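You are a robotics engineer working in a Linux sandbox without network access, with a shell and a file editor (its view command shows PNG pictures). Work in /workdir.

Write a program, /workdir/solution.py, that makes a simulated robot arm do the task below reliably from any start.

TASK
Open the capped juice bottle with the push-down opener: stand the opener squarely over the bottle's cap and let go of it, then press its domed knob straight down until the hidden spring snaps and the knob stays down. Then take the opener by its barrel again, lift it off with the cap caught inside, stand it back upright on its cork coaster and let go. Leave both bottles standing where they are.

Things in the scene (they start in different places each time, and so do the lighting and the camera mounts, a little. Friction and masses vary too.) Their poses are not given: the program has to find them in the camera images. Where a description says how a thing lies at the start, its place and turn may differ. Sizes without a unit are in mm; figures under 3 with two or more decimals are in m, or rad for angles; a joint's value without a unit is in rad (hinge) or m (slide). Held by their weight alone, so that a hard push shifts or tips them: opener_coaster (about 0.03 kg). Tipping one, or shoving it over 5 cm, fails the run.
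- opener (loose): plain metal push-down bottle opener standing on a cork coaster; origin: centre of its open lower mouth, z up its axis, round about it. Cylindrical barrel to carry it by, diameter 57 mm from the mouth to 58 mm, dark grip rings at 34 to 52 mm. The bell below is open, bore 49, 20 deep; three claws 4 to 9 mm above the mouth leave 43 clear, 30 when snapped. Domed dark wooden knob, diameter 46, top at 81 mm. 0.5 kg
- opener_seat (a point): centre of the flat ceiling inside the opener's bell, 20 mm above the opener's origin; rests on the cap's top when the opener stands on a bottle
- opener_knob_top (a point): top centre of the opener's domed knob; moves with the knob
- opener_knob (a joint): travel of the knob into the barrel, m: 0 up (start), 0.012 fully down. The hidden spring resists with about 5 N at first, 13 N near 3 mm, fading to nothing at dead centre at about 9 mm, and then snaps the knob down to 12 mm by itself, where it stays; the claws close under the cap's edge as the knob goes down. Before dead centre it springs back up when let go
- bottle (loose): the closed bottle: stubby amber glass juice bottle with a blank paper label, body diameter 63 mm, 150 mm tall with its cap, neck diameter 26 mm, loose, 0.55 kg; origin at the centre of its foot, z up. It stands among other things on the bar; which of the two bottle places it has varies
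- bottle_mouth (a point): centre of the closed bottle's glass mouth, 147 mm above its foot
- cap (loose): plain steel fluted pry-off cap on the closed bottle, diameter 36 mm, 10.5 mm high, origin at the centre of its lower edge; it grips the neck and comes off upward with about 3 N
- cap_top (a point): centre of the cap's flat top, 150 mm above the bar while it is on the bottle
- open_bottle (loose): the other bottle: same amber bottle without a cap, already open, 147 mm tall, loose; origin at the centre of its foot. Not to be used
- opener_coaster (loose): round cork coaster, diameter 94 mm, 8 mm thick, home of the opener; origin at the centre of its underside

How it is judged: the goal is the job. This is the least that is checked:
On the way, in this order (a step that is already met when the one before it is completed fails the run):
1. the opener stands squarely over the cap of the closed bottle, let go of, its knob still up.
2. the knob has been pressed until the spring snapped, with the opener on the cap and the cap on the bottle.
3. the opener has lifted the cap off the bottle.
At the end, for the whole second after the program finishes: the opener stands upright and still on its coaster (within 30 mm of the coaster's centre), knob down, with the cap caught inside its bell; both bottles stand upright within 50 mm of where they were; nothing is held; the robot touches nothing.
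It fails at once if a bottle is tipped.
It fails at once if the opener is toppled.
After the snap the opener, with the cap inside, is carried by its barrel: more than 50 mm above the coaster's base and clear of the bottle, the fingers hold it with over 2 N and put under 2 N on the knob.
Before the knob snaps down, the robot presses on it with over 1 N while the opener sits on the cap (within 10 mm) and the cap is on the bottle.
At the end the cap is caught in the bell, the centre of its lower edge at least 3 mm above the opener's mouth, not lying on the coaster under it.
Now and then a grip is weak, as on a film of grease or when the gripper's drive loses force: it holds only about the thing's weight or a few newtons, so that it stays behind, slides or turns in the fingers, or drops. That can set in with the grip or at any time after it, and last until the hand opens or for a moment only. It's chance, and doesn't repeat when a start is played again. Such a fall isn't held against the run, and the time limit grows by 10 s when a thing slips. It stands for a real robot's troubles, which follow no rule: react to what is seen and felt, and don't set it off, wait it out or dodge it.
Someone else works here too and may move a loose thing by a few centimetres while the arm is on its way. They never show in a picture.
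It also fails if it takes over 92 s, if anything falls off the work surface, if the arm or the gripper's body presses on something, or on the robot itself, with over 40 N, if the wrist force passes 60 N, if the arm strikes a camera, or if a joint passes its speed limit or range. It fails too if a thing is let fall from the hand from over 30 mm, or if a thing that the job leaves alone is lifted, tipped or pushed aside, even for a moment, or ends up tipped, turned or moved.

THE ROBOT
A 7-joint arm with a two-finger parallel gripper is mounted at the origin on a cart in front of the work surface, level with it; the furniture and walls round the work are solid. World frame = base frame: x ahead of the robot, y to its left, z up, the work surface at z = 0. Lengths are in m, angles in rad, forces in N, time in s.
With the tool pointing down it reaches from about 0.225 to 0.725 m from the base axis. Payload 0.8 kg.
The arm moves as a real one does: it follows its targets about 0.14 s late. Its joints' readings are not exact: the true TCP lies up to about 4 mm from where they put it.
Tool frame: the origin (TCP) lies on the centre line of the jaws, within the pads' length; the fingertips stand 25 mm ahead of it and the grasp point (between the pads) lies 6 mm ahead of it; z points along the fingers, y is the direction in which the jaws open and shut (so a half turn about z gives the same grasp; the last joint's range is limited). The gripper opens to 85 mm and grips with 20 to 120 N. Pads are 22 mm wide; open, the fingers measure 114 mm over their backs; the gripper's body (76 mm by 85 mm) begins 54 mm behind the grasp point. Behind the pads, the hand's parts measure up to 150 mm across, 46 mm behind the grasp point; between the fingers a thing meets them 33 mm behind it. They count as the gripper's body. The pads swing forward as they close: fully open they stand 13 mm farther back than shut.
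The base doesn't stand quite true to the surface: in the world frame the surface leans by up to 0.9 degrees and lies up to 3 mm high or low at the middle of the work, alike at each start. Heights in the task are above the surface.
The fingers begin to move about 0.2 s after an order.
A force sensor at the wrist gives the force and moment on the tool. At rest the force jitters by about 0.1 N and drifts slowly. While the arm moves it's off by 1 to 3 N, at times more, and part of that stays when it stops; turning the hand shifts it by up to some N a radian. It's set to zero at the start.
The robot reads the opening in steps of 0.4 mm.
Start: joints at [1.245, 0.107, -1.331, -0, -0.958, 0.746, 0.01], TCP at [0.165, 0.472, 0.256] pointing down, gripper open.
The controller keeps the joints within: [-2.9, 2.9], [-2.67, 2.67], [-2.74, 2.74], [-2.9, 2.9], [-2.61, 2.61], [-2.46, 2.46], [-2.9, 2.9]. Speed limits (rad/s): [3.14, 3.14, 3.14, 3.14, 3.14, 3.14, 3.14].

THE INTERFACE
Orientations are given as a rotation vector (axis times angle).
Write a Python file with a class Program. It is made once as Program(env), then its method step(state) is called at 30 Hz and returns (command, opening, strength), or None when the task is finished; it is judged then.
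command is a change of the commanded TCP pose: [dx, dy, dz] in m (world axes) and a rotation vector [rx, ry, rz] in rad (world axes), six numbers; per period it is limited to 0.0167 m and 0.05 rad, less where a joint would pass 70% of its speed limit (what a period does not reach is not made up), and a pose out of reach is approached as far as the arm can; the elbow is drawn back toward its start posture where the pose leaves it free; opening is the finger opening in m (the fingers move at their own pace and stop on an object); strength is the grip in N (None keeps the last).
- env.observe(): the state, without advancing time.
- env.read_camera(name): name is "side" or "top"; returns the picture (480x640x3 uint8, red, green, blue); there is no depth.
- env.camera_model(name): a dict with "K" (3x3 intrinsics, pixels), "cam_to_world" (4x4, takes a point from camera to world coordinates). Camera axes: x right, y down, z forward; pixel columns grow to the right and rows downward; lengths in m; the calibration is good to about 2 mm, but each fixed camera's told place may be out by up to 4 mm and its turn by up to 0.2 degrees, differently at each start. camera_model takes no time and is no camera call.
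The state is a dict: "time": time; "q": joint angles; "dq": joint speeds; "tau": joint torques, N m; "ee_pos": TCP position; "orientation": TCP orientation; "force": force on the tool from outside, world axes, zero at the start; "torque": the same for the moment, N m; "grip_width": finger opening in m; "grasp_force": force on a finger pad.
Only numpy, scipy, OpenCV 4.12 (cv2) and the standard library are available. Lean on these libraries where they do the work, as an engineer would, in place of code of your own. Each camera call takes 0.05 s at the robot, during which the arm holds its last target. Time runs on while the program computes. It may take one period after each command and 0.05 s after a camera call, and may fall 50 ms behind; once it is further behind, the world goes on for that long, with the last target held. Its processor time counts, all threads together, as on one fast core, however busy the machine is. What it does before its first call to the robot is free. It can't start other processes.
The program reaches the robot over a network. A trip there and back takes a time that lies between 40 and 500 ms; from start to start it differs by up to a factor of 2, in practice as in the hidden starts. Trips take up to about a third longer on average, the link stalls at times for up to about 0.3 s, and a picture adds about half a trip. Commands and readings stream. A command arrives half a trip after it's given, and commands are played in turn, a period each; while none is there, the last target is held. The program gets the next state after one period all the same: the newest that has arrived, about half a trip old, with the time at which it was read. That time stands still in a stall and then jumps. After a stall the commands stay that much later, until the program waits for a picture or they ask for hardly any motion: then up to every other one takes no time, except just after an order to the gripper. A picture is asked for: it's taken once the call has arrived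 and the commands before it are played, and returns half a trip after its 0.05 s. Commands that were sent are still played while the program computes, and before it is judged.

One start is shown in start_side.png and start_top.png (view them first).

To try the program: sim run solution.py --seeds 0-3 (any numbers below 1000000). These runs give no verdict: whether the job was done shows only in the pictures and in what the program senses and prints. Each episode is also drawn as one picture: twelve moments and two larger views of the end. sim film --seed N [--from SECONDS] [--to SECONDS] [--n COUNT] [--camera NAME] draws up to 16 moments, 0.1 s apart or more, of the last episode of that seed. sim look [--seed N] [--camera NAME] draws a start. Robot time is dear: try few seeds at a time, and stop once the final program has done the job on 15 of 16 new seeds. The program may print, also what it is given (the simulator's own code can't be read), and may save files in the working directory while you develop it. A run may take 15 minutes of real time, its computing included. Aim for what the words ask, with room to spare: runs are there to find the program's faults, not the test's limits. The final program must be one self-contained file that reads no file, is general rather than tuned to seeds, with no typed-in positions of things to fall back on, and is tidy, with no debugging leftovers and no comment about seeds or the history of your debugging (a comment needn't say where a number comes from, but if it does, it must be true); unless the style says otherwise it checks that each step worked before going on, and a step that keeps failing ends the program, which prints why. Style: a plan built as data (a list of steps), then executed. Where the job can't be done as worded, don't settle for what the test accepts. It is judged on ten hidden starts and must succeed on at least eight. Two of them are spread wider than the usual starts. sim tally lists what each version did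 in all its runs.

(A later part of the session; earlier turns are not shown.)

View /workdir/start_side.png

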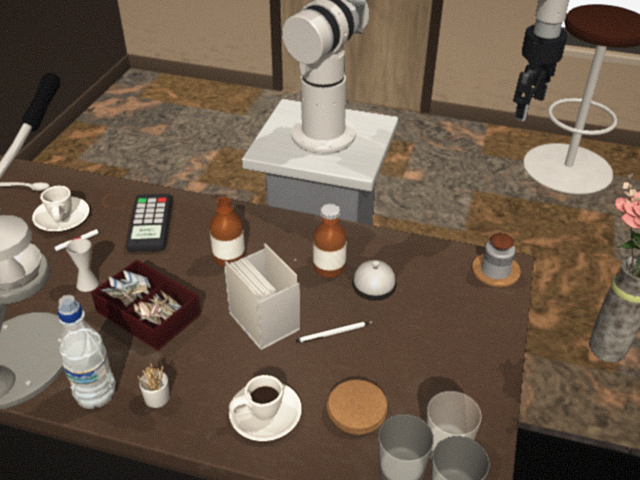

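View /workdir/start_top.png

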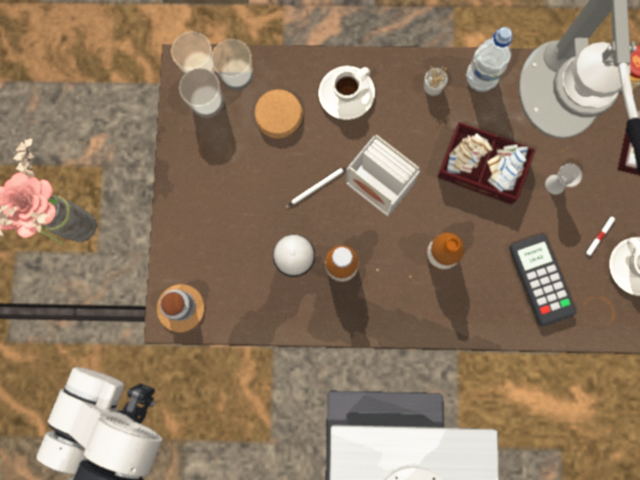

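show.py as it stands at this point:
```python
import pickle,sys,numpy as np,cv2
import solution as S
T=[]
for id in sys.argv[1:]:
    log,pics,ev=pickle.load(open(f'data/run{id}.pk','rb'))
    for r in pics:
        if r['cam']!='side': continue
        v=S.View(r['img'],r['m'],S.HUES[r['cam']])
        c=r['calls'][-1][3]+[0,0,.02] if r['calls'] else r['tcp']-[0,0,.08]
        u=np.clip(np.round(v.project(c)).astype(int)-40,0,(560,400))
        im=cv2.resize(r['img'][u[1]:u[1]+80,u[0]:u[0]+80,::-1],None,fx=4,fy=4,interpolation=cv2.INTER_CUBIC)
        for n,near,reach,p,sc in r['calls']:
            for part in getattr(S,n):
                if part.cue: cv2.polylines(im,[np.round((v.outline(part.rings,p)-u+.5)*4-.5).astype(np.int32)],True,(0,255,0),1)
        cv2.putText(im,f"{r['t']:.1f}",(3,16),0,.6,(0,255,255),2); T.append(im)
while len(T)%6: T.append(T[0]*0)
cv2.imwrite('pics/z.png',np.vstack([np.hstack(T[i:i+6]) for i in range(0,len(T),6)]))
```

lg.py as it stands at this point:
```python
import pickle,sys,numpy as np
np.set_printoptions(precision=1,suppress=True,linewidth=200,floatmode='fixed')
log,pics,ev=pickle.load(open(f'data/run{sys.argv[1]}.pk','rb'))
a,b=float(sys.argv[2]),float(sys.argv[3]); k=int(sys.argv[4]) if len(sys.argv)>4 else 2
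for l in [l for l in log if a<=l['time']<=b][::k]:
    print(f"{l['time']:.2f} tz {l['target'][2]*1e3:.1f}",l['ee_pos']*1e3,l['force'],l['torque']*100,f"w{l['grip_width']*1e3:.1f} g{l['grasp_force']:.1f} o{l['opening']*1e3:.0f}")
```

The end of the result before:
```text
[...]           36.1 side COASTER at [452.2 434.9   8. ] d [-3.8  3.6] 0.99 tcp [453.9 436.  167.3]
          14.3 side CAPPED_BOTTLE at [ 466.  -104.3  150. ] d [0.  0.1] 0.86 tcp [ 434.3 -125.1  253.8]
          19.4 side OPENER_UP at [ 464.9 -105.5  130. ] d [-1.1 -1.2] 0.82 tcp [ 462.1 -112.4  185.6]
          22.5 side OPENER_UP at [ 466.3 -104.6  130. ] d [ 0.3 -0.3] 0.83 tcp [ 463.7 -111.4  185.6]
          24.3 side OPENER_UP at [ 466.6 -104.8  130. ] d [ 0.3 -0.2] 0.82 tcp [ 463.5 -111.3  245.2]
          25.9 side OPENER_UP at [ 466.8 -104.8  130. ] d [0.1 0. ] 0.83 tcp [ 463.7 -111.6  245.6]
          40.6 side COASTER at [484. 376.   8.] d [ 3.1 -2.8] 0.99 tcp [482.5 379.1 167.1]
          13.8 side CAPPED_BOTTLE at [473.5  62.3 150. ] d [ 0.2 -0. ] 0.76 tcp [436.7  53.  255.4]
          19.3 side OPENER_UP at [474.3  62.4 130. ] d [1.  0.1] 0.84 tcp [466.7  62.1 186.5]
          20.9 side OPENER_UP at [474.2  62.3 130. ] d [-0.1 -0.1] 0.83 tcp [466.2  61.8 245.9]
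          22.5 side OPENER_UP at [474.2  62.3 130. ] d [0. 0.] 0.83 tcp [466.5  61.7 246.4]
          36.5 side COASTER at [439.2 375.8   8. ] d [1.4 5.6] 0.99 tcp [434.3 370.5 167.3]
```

```bash
cd /workdir; cat > faults.py <<'E'
import sys; sys.path.insert(0,'/workdir')
import numpy as np, dev, solution as S
def make(*faults):
    class Program(dev.Program):
        def __init__(s,env): super().__init__(env); s.done=set(); s.mark={}; s.until=None
        def report(s,t):
            super().report(t); j=s.job; s.mark.setdefault(t,s.arm.time)
            for f in faults:
                if f in s.done or t!='done: '+f[0]: continue
                if f[1]=='bias': s.done.add(f); j.cap.place=j.cap.place+np.array(f[2])
                if f[1]=='moved':
                    s.done.add(f); th=getattr(j,f[2]); th.place=th.place+np.array(f[3]); th.seen=th.seen+np.array(f[3])
        def step(s,st):
            r=super().step(st)
            for f in faults:
                if r and f[1] in('drop','weak') and 'done: '+f[0] in s.mark:
                    dt=st['time']-s.mark['done: '+f[0]]-f[2]
                    if 0<dt<f[3]: r=(r[0],.066,r[2]) if f[1]=='drop' else (r[0],r[1],20.)
            return r
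    return Program
E
mk(){ echo "import sys; sys.path.insert(0,'/workdir'); import faults; Program=faults.make($2)" > $1; }
mk f1.py "('find the things','bias',(.009,0,0)),('find the things','moved','opener',(.03,-.03,0)),('lift it off','weak',2.,.6)"
mk f2.py "('find the things','bias',(-.0055,0,0)),('lift it','moved','cap',(.035,.03,0)),('lift it off','moved','coaster',(-.03,-.035,0)),('let go of it','moved','opener',(.02,.02,0))"
mk f3.py "('lift it','drop',1.3,.5),"
sim run f1.py --seeds 17 > o1.txt; sim run f2.py --seeds 18 > o2.txt; sim run f3.py --seeds 19 > o3.txt; cut -c1-150 o1.txt o2.txt o3.txt
```

```text
seed 17: ran (51.5 s, 0.15 s of it while the program computed)
  peaks (forces smoothed over 0.04 s; joint_speed as a share of its limit): {'wrist_N': 6.93, 'joint_speed': 0.37}
  printed:
    id 14599103
          0.0 top OPENER_UP at [491.5 434.4   8. ] d [ 1.1 -1.3] 0.71 tcp [162.7 467.4 246.1]
          0.0 side OPENER_UP at [492.4 429.4   8. ] d [ 0.9 -5. ] 0.77 tcp [162.7 467.4 246.1]
          0.0 top CAPPED_BOTTLE at [542.1 -73.9 150. ] d [0.8 0.5] 0.82 tcp [162.7 467.4 246.1]
          0.0 side CAPPED_BOTTLE at [547.6 -78.7 150. ] d [ 5.6 -4.8] 0.86 tcp [162.7 467.4 246.1]
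      0.5 s  done: find the things
          6.1 side OPENER_UP at [492.6 429.4   8. ] d [-29.8  30.1] 0.77 tcp [522.2 402.5 124.6]
          8.7 side OPENER_UP at [492.5 429.4   8. ] d [-0.1 -0.1] 0.77 tcp [492.2 432.   66.5]
     10.0 s  done: take the opener   hold [ 0.5  0.3 58.6]
          11.1 side OPENER_UP at [495.8 430.3  17.2] d [4.  1.3] 0.79 tcp [491.6 431.8  75.8]
     11.1 s  done: lift it   hold [ 0.4 -1.2 62.6]
          15.1 side CAPPED_BOTTLE at [547.8 -78.5 150. ] d [0.2 0.2] 0.88 tcp [525.1 -90.9 257.8]
          15.1 side OPENER_UP at [520.4 -95.7 195.2] d [-0.6 -3.7] 0.83 tcp [525.1 -90.9 257.8]
     15.4 s  done: carry it to the bottle   hold [-1.   1.5 60.9]
          22.2 side OPENER_UP at [545.1 -80.2 130. ] d [-2.5 -1.5] 0.79 tcp [550.5 -74.8 194.5]
          24.8 side OPENER_UP at [548.1 -78.9 130. ] d [ 0.4 -0.1] 0.80 tcp [553.1 -73.6 194.3]
     24.8 s  done: seat it on the cap   hold [-1.   1.5 60.9]
          26.5 side OPENER_UP at [ 542.8 -149.3  130. ] d [ -5.3 -70.4] 0.47 tcp [552.7 -73.3 253.9]
     26.5 s  done: let go of it   hold [-1.   1.5 60.9]
          28.9 side OPENER_UP at [ 549.9 -168.6  130. ] d [  7.2 -19.4] 0.59 tcp [ 548.  -144.   254.7]
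     33.4 s  failed: press the knob: the knob is not under the fingertips   hold [-1.   1.5 60.9]
          34.6 side OPENER_UP at [ 551.2 -174.1  130. ] d [ 1.3 -5.5] 0.60 tcp [ 554.9 -163.2  254.4]
     38.8 s  failed: press the knob: the knob is not under the fingertips   hold [-1.   1.5 60.9]
          39.9 side OPENER_UP at [ 550.4 -168.4  130. ] d [-0.8  5.7] 0.61 tcp [ 556.2 -168.8  254.4]
     44.3 s  failed: press the knob: the knob is not under the fingertips   hold [-1.   1.5 60.9]
          45.5 side OPENER_UP at [ 550.4 -170.8  130. ] d [-0.  -2.4] 0.61 tcp [ 555.4 -163.   254.4]
     50.1 s  failed: press the knob: the knob is not under the fingertips   hold [-1.   1.5 60.9]
     50.1 s  stopping: 'press the knob' keeps failing   hold [-1.   1.5 60.9]
seed 17 drawn, picture: /workdir/pics/film_33_17.png
1 run
seed 18: ran (46.81 s, 0.14 s of it while the program computed)
  peaks (forces smoothed over 0.04 s; joint_speed as a share of its limit): {'wrist_N': 11.46, 'joint_speed': 0.37}
  printed:
    id 14541942
          0.0 top OPENER_UP at [450.3 381.8   8. ] d [1.6 1.3] 0.76 tcp [162.7 467.4 246.1]
          0.0 side OPENER_UP at [446.  380.1   8. ] d [-4.3 -1.8] 0.79 tcp [162.7 467.4 246.1]
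          0.0 top CAPPED_BOTTLE at [466.6  98.5 150. ] d [-0.8 -0.2] 0.79 tcp [162.7 467.4 246.1]
          0.0 side CAPPED_BOTTLE at [467.9  95.7 150. ] d [ 1.3 -2.8] 0.76 tcp [162.7 467.4 246.1]
      0.5 s  done: find the things
          5.9 side OPENER_UP at [447.  380.1   8. ] d [1.  0.1] 0.80 tcp [448.9 380.5 123.4]
          7.4 side OPENER_UP at [447.  380.2   8. ] d [-0.1  0. ] 0.81 tcp [449.8 380.9  66.3]
      8.7 s  done: take the opener   hold [ 0.2  0.1 58.4]
          10.2 side OPENER_UP at [446.1 384.1  17.5] d [-0.3  4.3] 0.81 tcp [449.4 380.7  75.9]
     10.2 s  done: lift it   hold [ 0.3 -4.2 58.2]
          13.3 side CAPPED_BOTTLE at [468.1  95.1 150. ] d [-34.8 -30.6] 0.76 tcp [465.9 115.1 253.7]
          13.3 side OPENER_UP at [464.9 117.2 195.5] d [-9.  -0.2] 0.75 tcp [465.9 115.1 253.7]
     13.7 s  done: carry it to the bottle   hold [ 0.9 -6.5 51.3]
          18.3 side OPENER_UP at [461.3  93.2 130. ] d [-6.8 -1.8] 0.84 tcp [461.1  90.3 187.2]
          21.0 side OPENER_UP at [468.5  95.4 130. ] d [0.4 0.4] 0.85 tcp [468.7  92.3 187.2]
     21.0 s  done: seat it on the cap   hold [ 0.9 -6.5 51.3]
          22.7 side OPENER_UP at [468.8  95.4 130. ] d [ 0.3 -0. ] 0.85 tcp [468.2  92.3 246.7]
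     22.7 s  done: let go of it   hold [ 0.9 -6.5 51.3]
          24.9 side OPENER_UP at [468.8  95.3 130. ] d [-20.  -20.1] 0.72 tcp [489.  112.1 247.5]
     30.3 s  done: press the knob   hold [ 0.9 -6.5 51.3]
          31.3 side OPENER_DOWN at [468.6  95.5 130. ] d [-0.1  0.2] 0.84 tcp [468.9  92.1 237.5]
          33.1 side OPENER_DOWN at [468.7  95.5 130. ] d [ 0.1 -0. ] 0.84 tcp [468.9  92.2 173.8]
     34.3 s  done: take the opener again   hold [ 0.  -0.2 48.1]
          35.4 side OPENER_DOWN at [469.   95.4 139.6] d [ 0.6 -0.2] 0.83 tcp [468.6  92.2 183.2]
     35.4 s  done: lift it off   hold [-0.1  0.2 48.6]
     36.6 s  done: see that the cap came off   hold [-0.1  0.2 48.6]
          39.1 side COASTER at [448.1 377.7   8. ] d [32.1 32.6] 0.98 tcp [419.6 346.6 167.6]
          39.1 side OPENER_DOWN at [411.9 348.7 119. ] d [-4.9  3.2] 0.85 tcp [419.6 346.6 167.6]
     39.4 s  done: carry it to the coaster   hold [ 0.1 -3.3 44.6]
          43.3 side OPENER_DOWN at [448. 379.   8.] d [-0.1  1.3] 0.82 tcp [451.8 375.7  53.7]
     43.3 s  done: stand it on the coaster   hold [ 0.1 -3.3 44.6]
          45.2 side OPENER_DOWN at [448.3 379.2   8. ] d [0.3 0.2] 0.80 tcp [450.9 375.3 122.8]
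     45.2 s  done: let go of it there   hold [ 0.1 -3.3 44.6]
     45.4 s  done: see that it is home   hold [ 0.1 -3.3 44.6]
     45.4 s  the bottle is open and the opener is back on its coaster   hold [ 0.1 -3.3 44.6]
seed 18 drawn, picture: /workdir/pics/film_34_18.png
1 run
seed 19: ran (16.31 s, 0.2 s of it while the program computed)
  peaks (forces smoothed over 0.04 s; joint_speed as a share of its limit): {'wrist_N': 6.38, 'joint_speed': 0.37}
  printed:
    id 14557133
          0.0 top OPENER_UP at [582.3 408.    8. ] d [2.3 0.7] 0.77 tcp [162.7 467.4 246.1]
          0.0 side OPENER_UP at [585.4 401.4   8. ] d [ 3.2 -6.6] 0.80 tcp [162.7 467.4 246.1]
          0.0 top CAPPED_BOTTLE at [479.2 -10.6 150. ] d [-0.9 -0.7] 0.80 tcp [162.7 467.4 246.1]
          0.0 side CAPPED_BOTTLE at [489.6 -15.3 150. ] d [10.4 -4.7] 0.87 tcp [162.7 467.4 246.1]
      0.7 s  done: find the things
          6.2 side OPENER_UP at [585.6 401.4   8. ] d [0.2 0.1] 0.82 tcp [583.4 403.8 122.7]
          7.8 side OPENER_UP at [585.6 401.6   8. ] d [-0.   0.2] 0.90 tcp [583.5 404.8  66.4]
      9.1 s  done: take the opener   hold [ 0.2  0.2 58.2]
          10.3 side OPENER_UP at [585.4 404.8  17.7] d [0.3 3.5] 0.85 tcp [583.3 404.8  75.8]
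     10.3 s  done: lift it   hold [ 0.3 -3.3 58.6]
     12.1 s  failed: carry it to the bottle: the grip gave way (opening 66 mm, 0 N)   hold [ 0.3 -3.3 58.6]
          14.7 side COASTER at [602.5 404.2   8. ] d [17.   2.8] 0.98 tcp [583.4 401.6 176.6]
          14.7 side OPENER_UP at [538.2 382.7 118. ] d [-47. -19.] 0.22 tcp [583.4 401.6 176.6]
     14.7 s  stopping: the opener is not to be seen where it should be   hold [ 0.3 -3.3 58.6]
seed 19 drawn, picture: /workdir/pics/film_35_19.png
1 run
```

View /workdir/pics/film_33_17.png

View /workdir/pics/film_35_19.png

```bash
cd /workdir; python3 show.py 14599103; python3 lg.py 14599103 9.5 11.2 2;  python3 lg.py 14599103 18.5 22.2 3
```

View /workdir/pics/z.png

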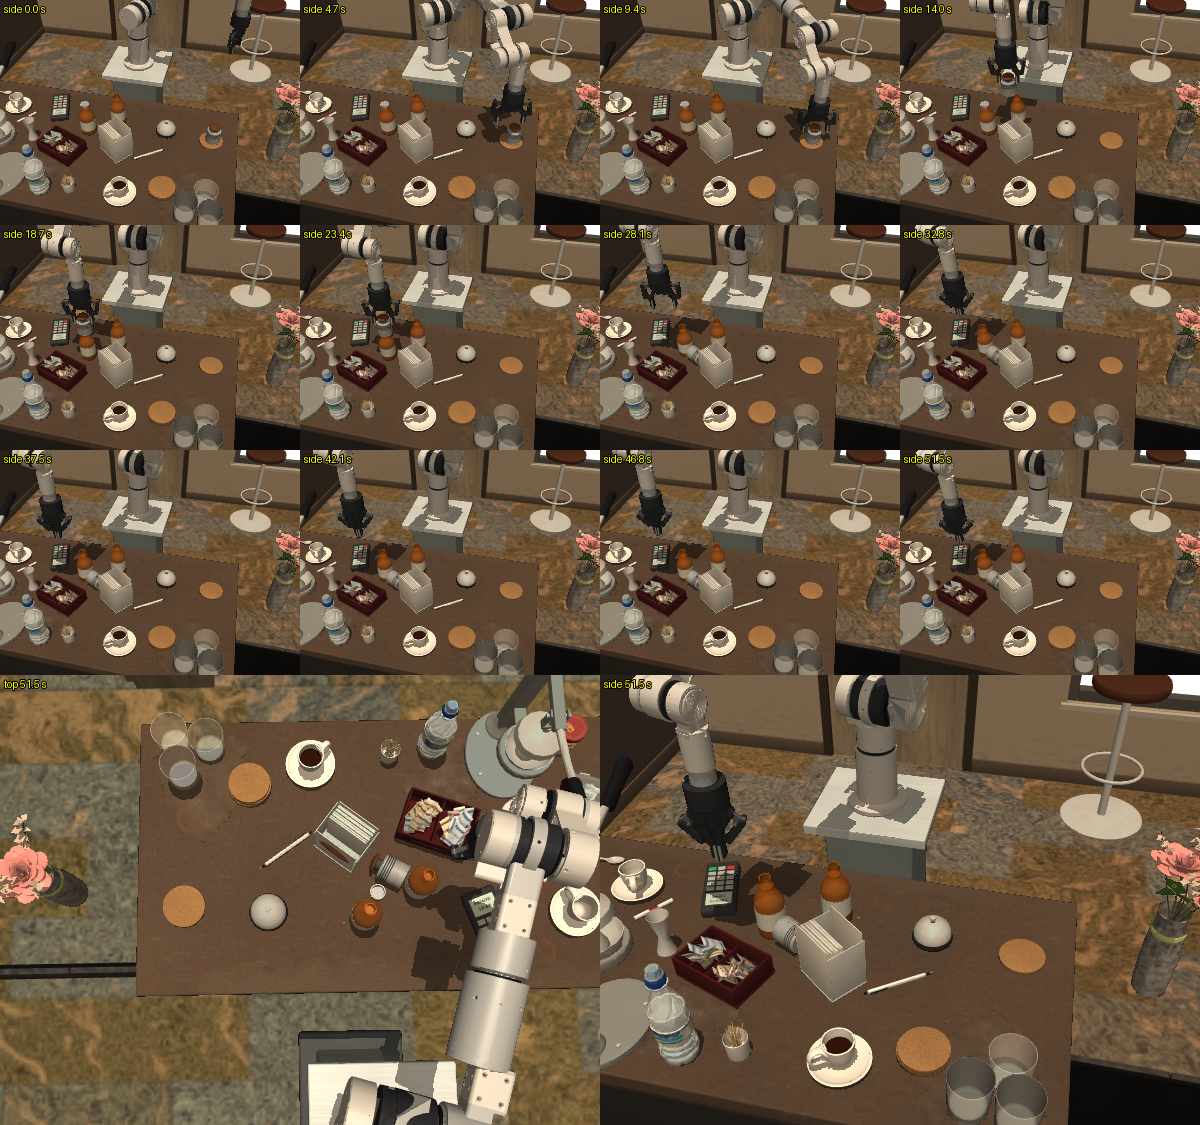

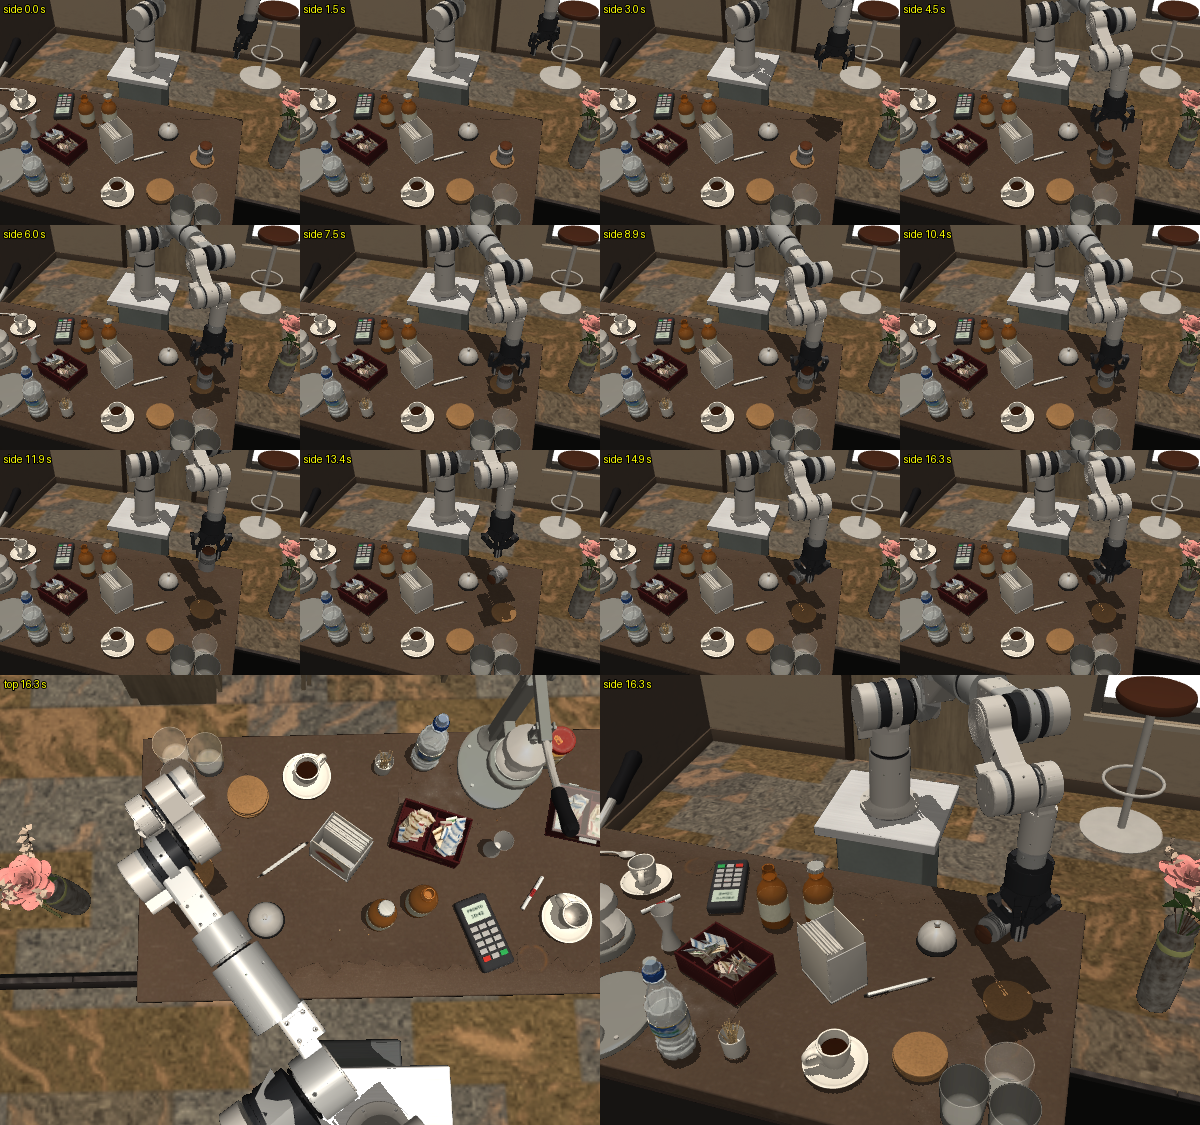

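```text
9.53 tz 66.0 [492.0 431.9  66.0] [ 0.3 -0.3 -0.2] [-2.5  1.6  1.2] w68.3 g0.0 o0
9.58 tz 66.0 [492.0 431.8  66.0] [ 0.4 -0.0 -0.1] [-3.1  2.0  1.2] w61.0 g0.0 o0
9.67 tz 66.0 [492.9 431.9  67.3] [ 0.8 -0.2 -2.7] [ 5.2 -7.4  0.8] w54.8 g64.1 o0
9.73 tz 66.0 [492.8 432.1  66.8] [ 1.7 -0.0  0.1] [ -5.5 -26.6   3.2] w54.8 g64.5 o0
9.80 tz 66.0 [492.5 432.0  66.7] [ 0.5 -0.5  1.8] [-15.5  -3.8   2.1] w54.8 g64.8 o0
9.86 tz 66.0 [492.5 432.0  66.7] [ 0.2 -0.2  2.9] [-16.9   2.0   1.2] w54.8 g64.9 o0
9.93 tz 66.0 [492.4 432.0  66.7] [ 0.5 -0.2  2.8] [-15.2  -4.4   1.1] w54.8 g64.8 o0
9.99 tz 66.3 [492.5 432.0  66.7] [0.4 0.0 3.0] [-12.6  -2.8   2.4] w54.8 g64.8 o0
10.07 tz 67.3 [492.5 432.0  66.8] [0.5 0.1 2.6] [-12.2  -6.9   1.7] w54.8 g64.8 o0
10.13 tz 68.6 [492.4 432.0  66.7] [0.5 0.1 3.4] [-9.8 -5.1  3.1] w54.8 g64.8 o0
10.18 tz 70.2 [492.5 432.0  66.7] [0.5 0.1 3.6] [-9.3 -6.6  1.5] w54.8 g64.8 o0
10.27 tz 71.8 [492.5 432.0  66.8] [0.9 0.4 2.7] [-4.6 -9.9  2.9] w54.8 g64.8 o0
10.33 tz 73.4 [492.5 432.0  66.7] [1.2 0.3 1.5] [ -0.5 -14.9   2.0] w54.8 g64.7 o0
10.40 tz 74.7 [492.2 431.8  66.8] [1.1 0.7 0.1] [  8.4 -16.7   2.8] w54.8 g64.5 o0
10.47 tz 75.7 [490.9 430.9  66.8] [ 0.7 -0.1 -2.3] [12.1 -5.0  1.4] w54.8 g64.3 o0
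10.53 tz 76.0 [489.4 429.8  67.0] [ 0.3 -0.4 -4.8] [-0.3  2.1  1.8] w54.8 g64.1 o0
10.60 tz 76.0 [488.7 429.2  68.0] [-0.2 -0.4 -5.3] [-6.3  9.7  1.5] w54.8 g64.1 o0
10.65 tz 76.0 [489.3 429.7  69.7] [-0.0 -0.4 -5.5] [-3.8  7.2  1.6] w54.8 g64.1 o0
10.72 tz 76.0 [490.9 431.1  73.1] [ 0.7  0.2 -4.4] [0.0 0.7 1.4] w54.8 g64.1 o0
10.80 tz 76.0 [491.7 431.9  75.4] [ 0.2  0.3 -4.4] [2.0 2.6 0.7] w54.8 g64.1 o0
10.87 tz 76.0 [491.7 431.8  75.7] [ 0.3 -0.3 -4.8] [0.2 2.9 1.8] w54.8 g64.1 o0
10.91 tz 76.0 [491.5 431.6  75.5] [ 0.4 -0.3 -4.9] [-2.1  4.5  1.5] w54.8 g64.1 o0
11.00 tz 76.0 [491.4 431.5  75.4] [ 0.4 -0.1 -5.3] [-2.0  5.5  1.5] w54.8 g64.1 o0
11.07 tz 76.0 [491.6 431.8  75.7] [ 0.6  0.2 -4.8] [-0.9  2.8  2.0] w54.8 g64.1 o0
18.52 tz 200.7 [550.4 -75.2 202.1] [-0.5 -0.4 -1.5] [-20.3  34.1   1.9] w54.8 g64.4 o0
18.62 tz 201.1 [549.7 -75.2 199.7] [-0.6 -0.6 -3.3] [-13.7  32.3   1.7] w54.8 g64.3 o0
18.72 tz 201.1 [549.1 -74.6 198.4] [-1.7  0.0 -3.7] [-5.1 41.8  1.2] w54.8 g64.2 o0
18.82 tz 201.1 [550.1 -75.1 199.2] [ 0.2 -0.2 -3.7] [-9.8 18.1  0.9] w54.8 g64.2 o0
18.93 tz 201.1 [549.1 -74.8 198.9] [-1.3 -0.3 -4.5] [-7.7 36.4  1.9] w54.8 g64.2 o0
19.02 tz 201.1 [549.9 -75.1 199.5] [-0.5 -0.4 -4.7] [-10.6  25.5   1.6] w54.8 g64.2 o0
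19.11 tz 201.1 [550.3 -74.9 200.2] [-0.6 -0.2 -4.4] [-7.7 26.3  1.5] w54.8 g64.2 o0
19.23 tz 201.1 [550.2 -75.1 200.2] [-0.6 -0.4 -4.6] [-9.6 28.7  1.7] w54.8 g64.2 o0
19.30 tz 200.3 [550.3 -75.0 200.5] [-0.9 -0.3 -4.4] [-8.3 25.8  1.6] w54.8 g64.2 o0
19.42 tz 199.1 [550.4 -75.1 201.1] [-1.0 -0.5 -4.2] [-12.1  30.1   1.4] w54.8 g64.2 o0
19.51 tz 197.9 [550.7 -75.1 201.3] [-0.4 -0.3 -4.4] [-10.7  26.8   0.9] w54.8 g64.2 o0
19.60 tz 196.7 [550.5 -75.1 201.2] [-1.0 -0.5 -4.4] [-12.2  30.7   1.0] w54.8 g64.2 o0
19.73 tz 196.1 [551.2 -75.2 201.1] [-0.6 -0.4 -3.7] [-9.7 29.0  2.2] w54.8 g64.2 o0
19.80 tz 195.1 [551.2 -75.2 200.0] [-0.5 -0.3 -3.8] [-8.6 31.2  2.5] w54.8 g64.2 o0
19.92 tz 193.9 [550.2 -75.0 198.5] [-1.6 -0.5 -2.3] [-7.2 48.0  1.7] w54.8 g64.3 o0
20.02 tz 194.7 [550.9 -75.1 198.3] [-1.6 -0.3 -1.3] [-5.6 46.7  0.3] w54.8 g64.4 o0
20.12 tz 196.9 [551.1 -74.8 196.3] [-0.7 -0.2 -2.3] [-5.9 32.5  0.5] w54.8 g64.4 o0
20.22 tz 196.9 [550.8 -74.9 194.9] [-1.0 -0.2 -0.9] [-6.5 36.0  0.6] w54.8 g64.5 o0
20.32 tz 196.9 [551.2 -74.8 195.1] [-0.2 -0.4 -1.5] [-8.6 22.9  0.7] w54.8 g64.5 o0
20.42 tz 196.9 [550.0 -74.8 195.1] [-1.1 -0.5 -2.6] [-7.3 35.5  1.2] w54.8 g64.4 o0
20.52 tz 196.9 [550.4 -74.7 195.5] [-0.6 -0.1 -3.9] [-5.2 21.3  0.9] w54.8 g64.3 o0
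20.62 tz 196.9 [550.2 -74.8 195.9] [-0.6 -0.1 -3.8] [-6.7 27.6  2.2] w54.8 g64.3 o0
20.73 tz 196.9 [550.1 -74.7 196.1] [-0.7 -0.1 -4.1] [-6.5 28.6  1.3] w54.8 g64.3 o0
20.81 tz 196.5 [550.4 -74.8 196.4] [-0.4 -0.1 -3.8] [-7.2 25.6  0.9] w54.8 g64.3 o0
20.93 tz 195.3 [550.4 -74.8 196.4] [-0.5 -0.3 -3.7] [-6.8 28.3  0.9] w54.8 g64.3 o0
21.02 tz 194.1 [550.4 -74.8 196.5] [-0.6 -0.1 -4.0] [-6.3 26.3  0.6] w54.8 g64.2 o0
21.12 tz 192.9 [550.4 -74.8 196.5] [-0.7 -0.2 -4.0] [-7.0 28.7  0.9] w54.8 g64.2 o0
21.21 tz 191.7 [550.6 -74.8 196.5] [-0.8 -0.1 -3.6] [-5.2 30.7  1.4] w54.8 g64.2 o0
21.32 tz 191.6 [550.9 -74.9 196.1] [-1.1 -0.3 -1.7] [-7.4 36.1  1.6] w54.8 g64.3 o0
21.43 tz 194.2 [550.4 -74.9 194.8] [-1.4 -0.3  0.7] [-8.6 44.2  1.4] w54.8 g64.6 o0
21.52 tz 194.6 [551.4 -75.0 194.7] [-1.2 -0.0  2.2] [-9.1 39.2  1.1] w54.8 g64.7 o0
21.62 tz 194.6 [551.3 -75.0 194.6] [-1.3 -0.3  1.6] [-9.0 42.8  0.8] w54.8 g64.7 o0
21.73 tz 194.6 [550.9 -75.0 194.6] [-1.3 -0.2  1.4] [-9.2 37.3  0.5] w54.8 g64.7 o0
21.82 tz 194.6 [550.4 -74.9 194.5] [-1.4 -0.3  1.7] [-8.4 42.6  1.1] w54.8 g64.7 o0
21.93 tz 194.6 [550.6 -74.9 194.6] [-1.1 -0.5  1.4] [-8.6 37.5  0.6] w54.8 g64.7 o0
22.01 tz 194.6 [550.5 -74.8 194.5] [-1.4 -0.5  1.3] [-8.2 39.9  1.6] w54.8 g64.7 o0
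22.12 tz 194.6 [550.4 -74.8 194.5] [-1.1 -0.3  1.3] [-9.2 39.1  1.2] w54.8 g64.7 o0
```

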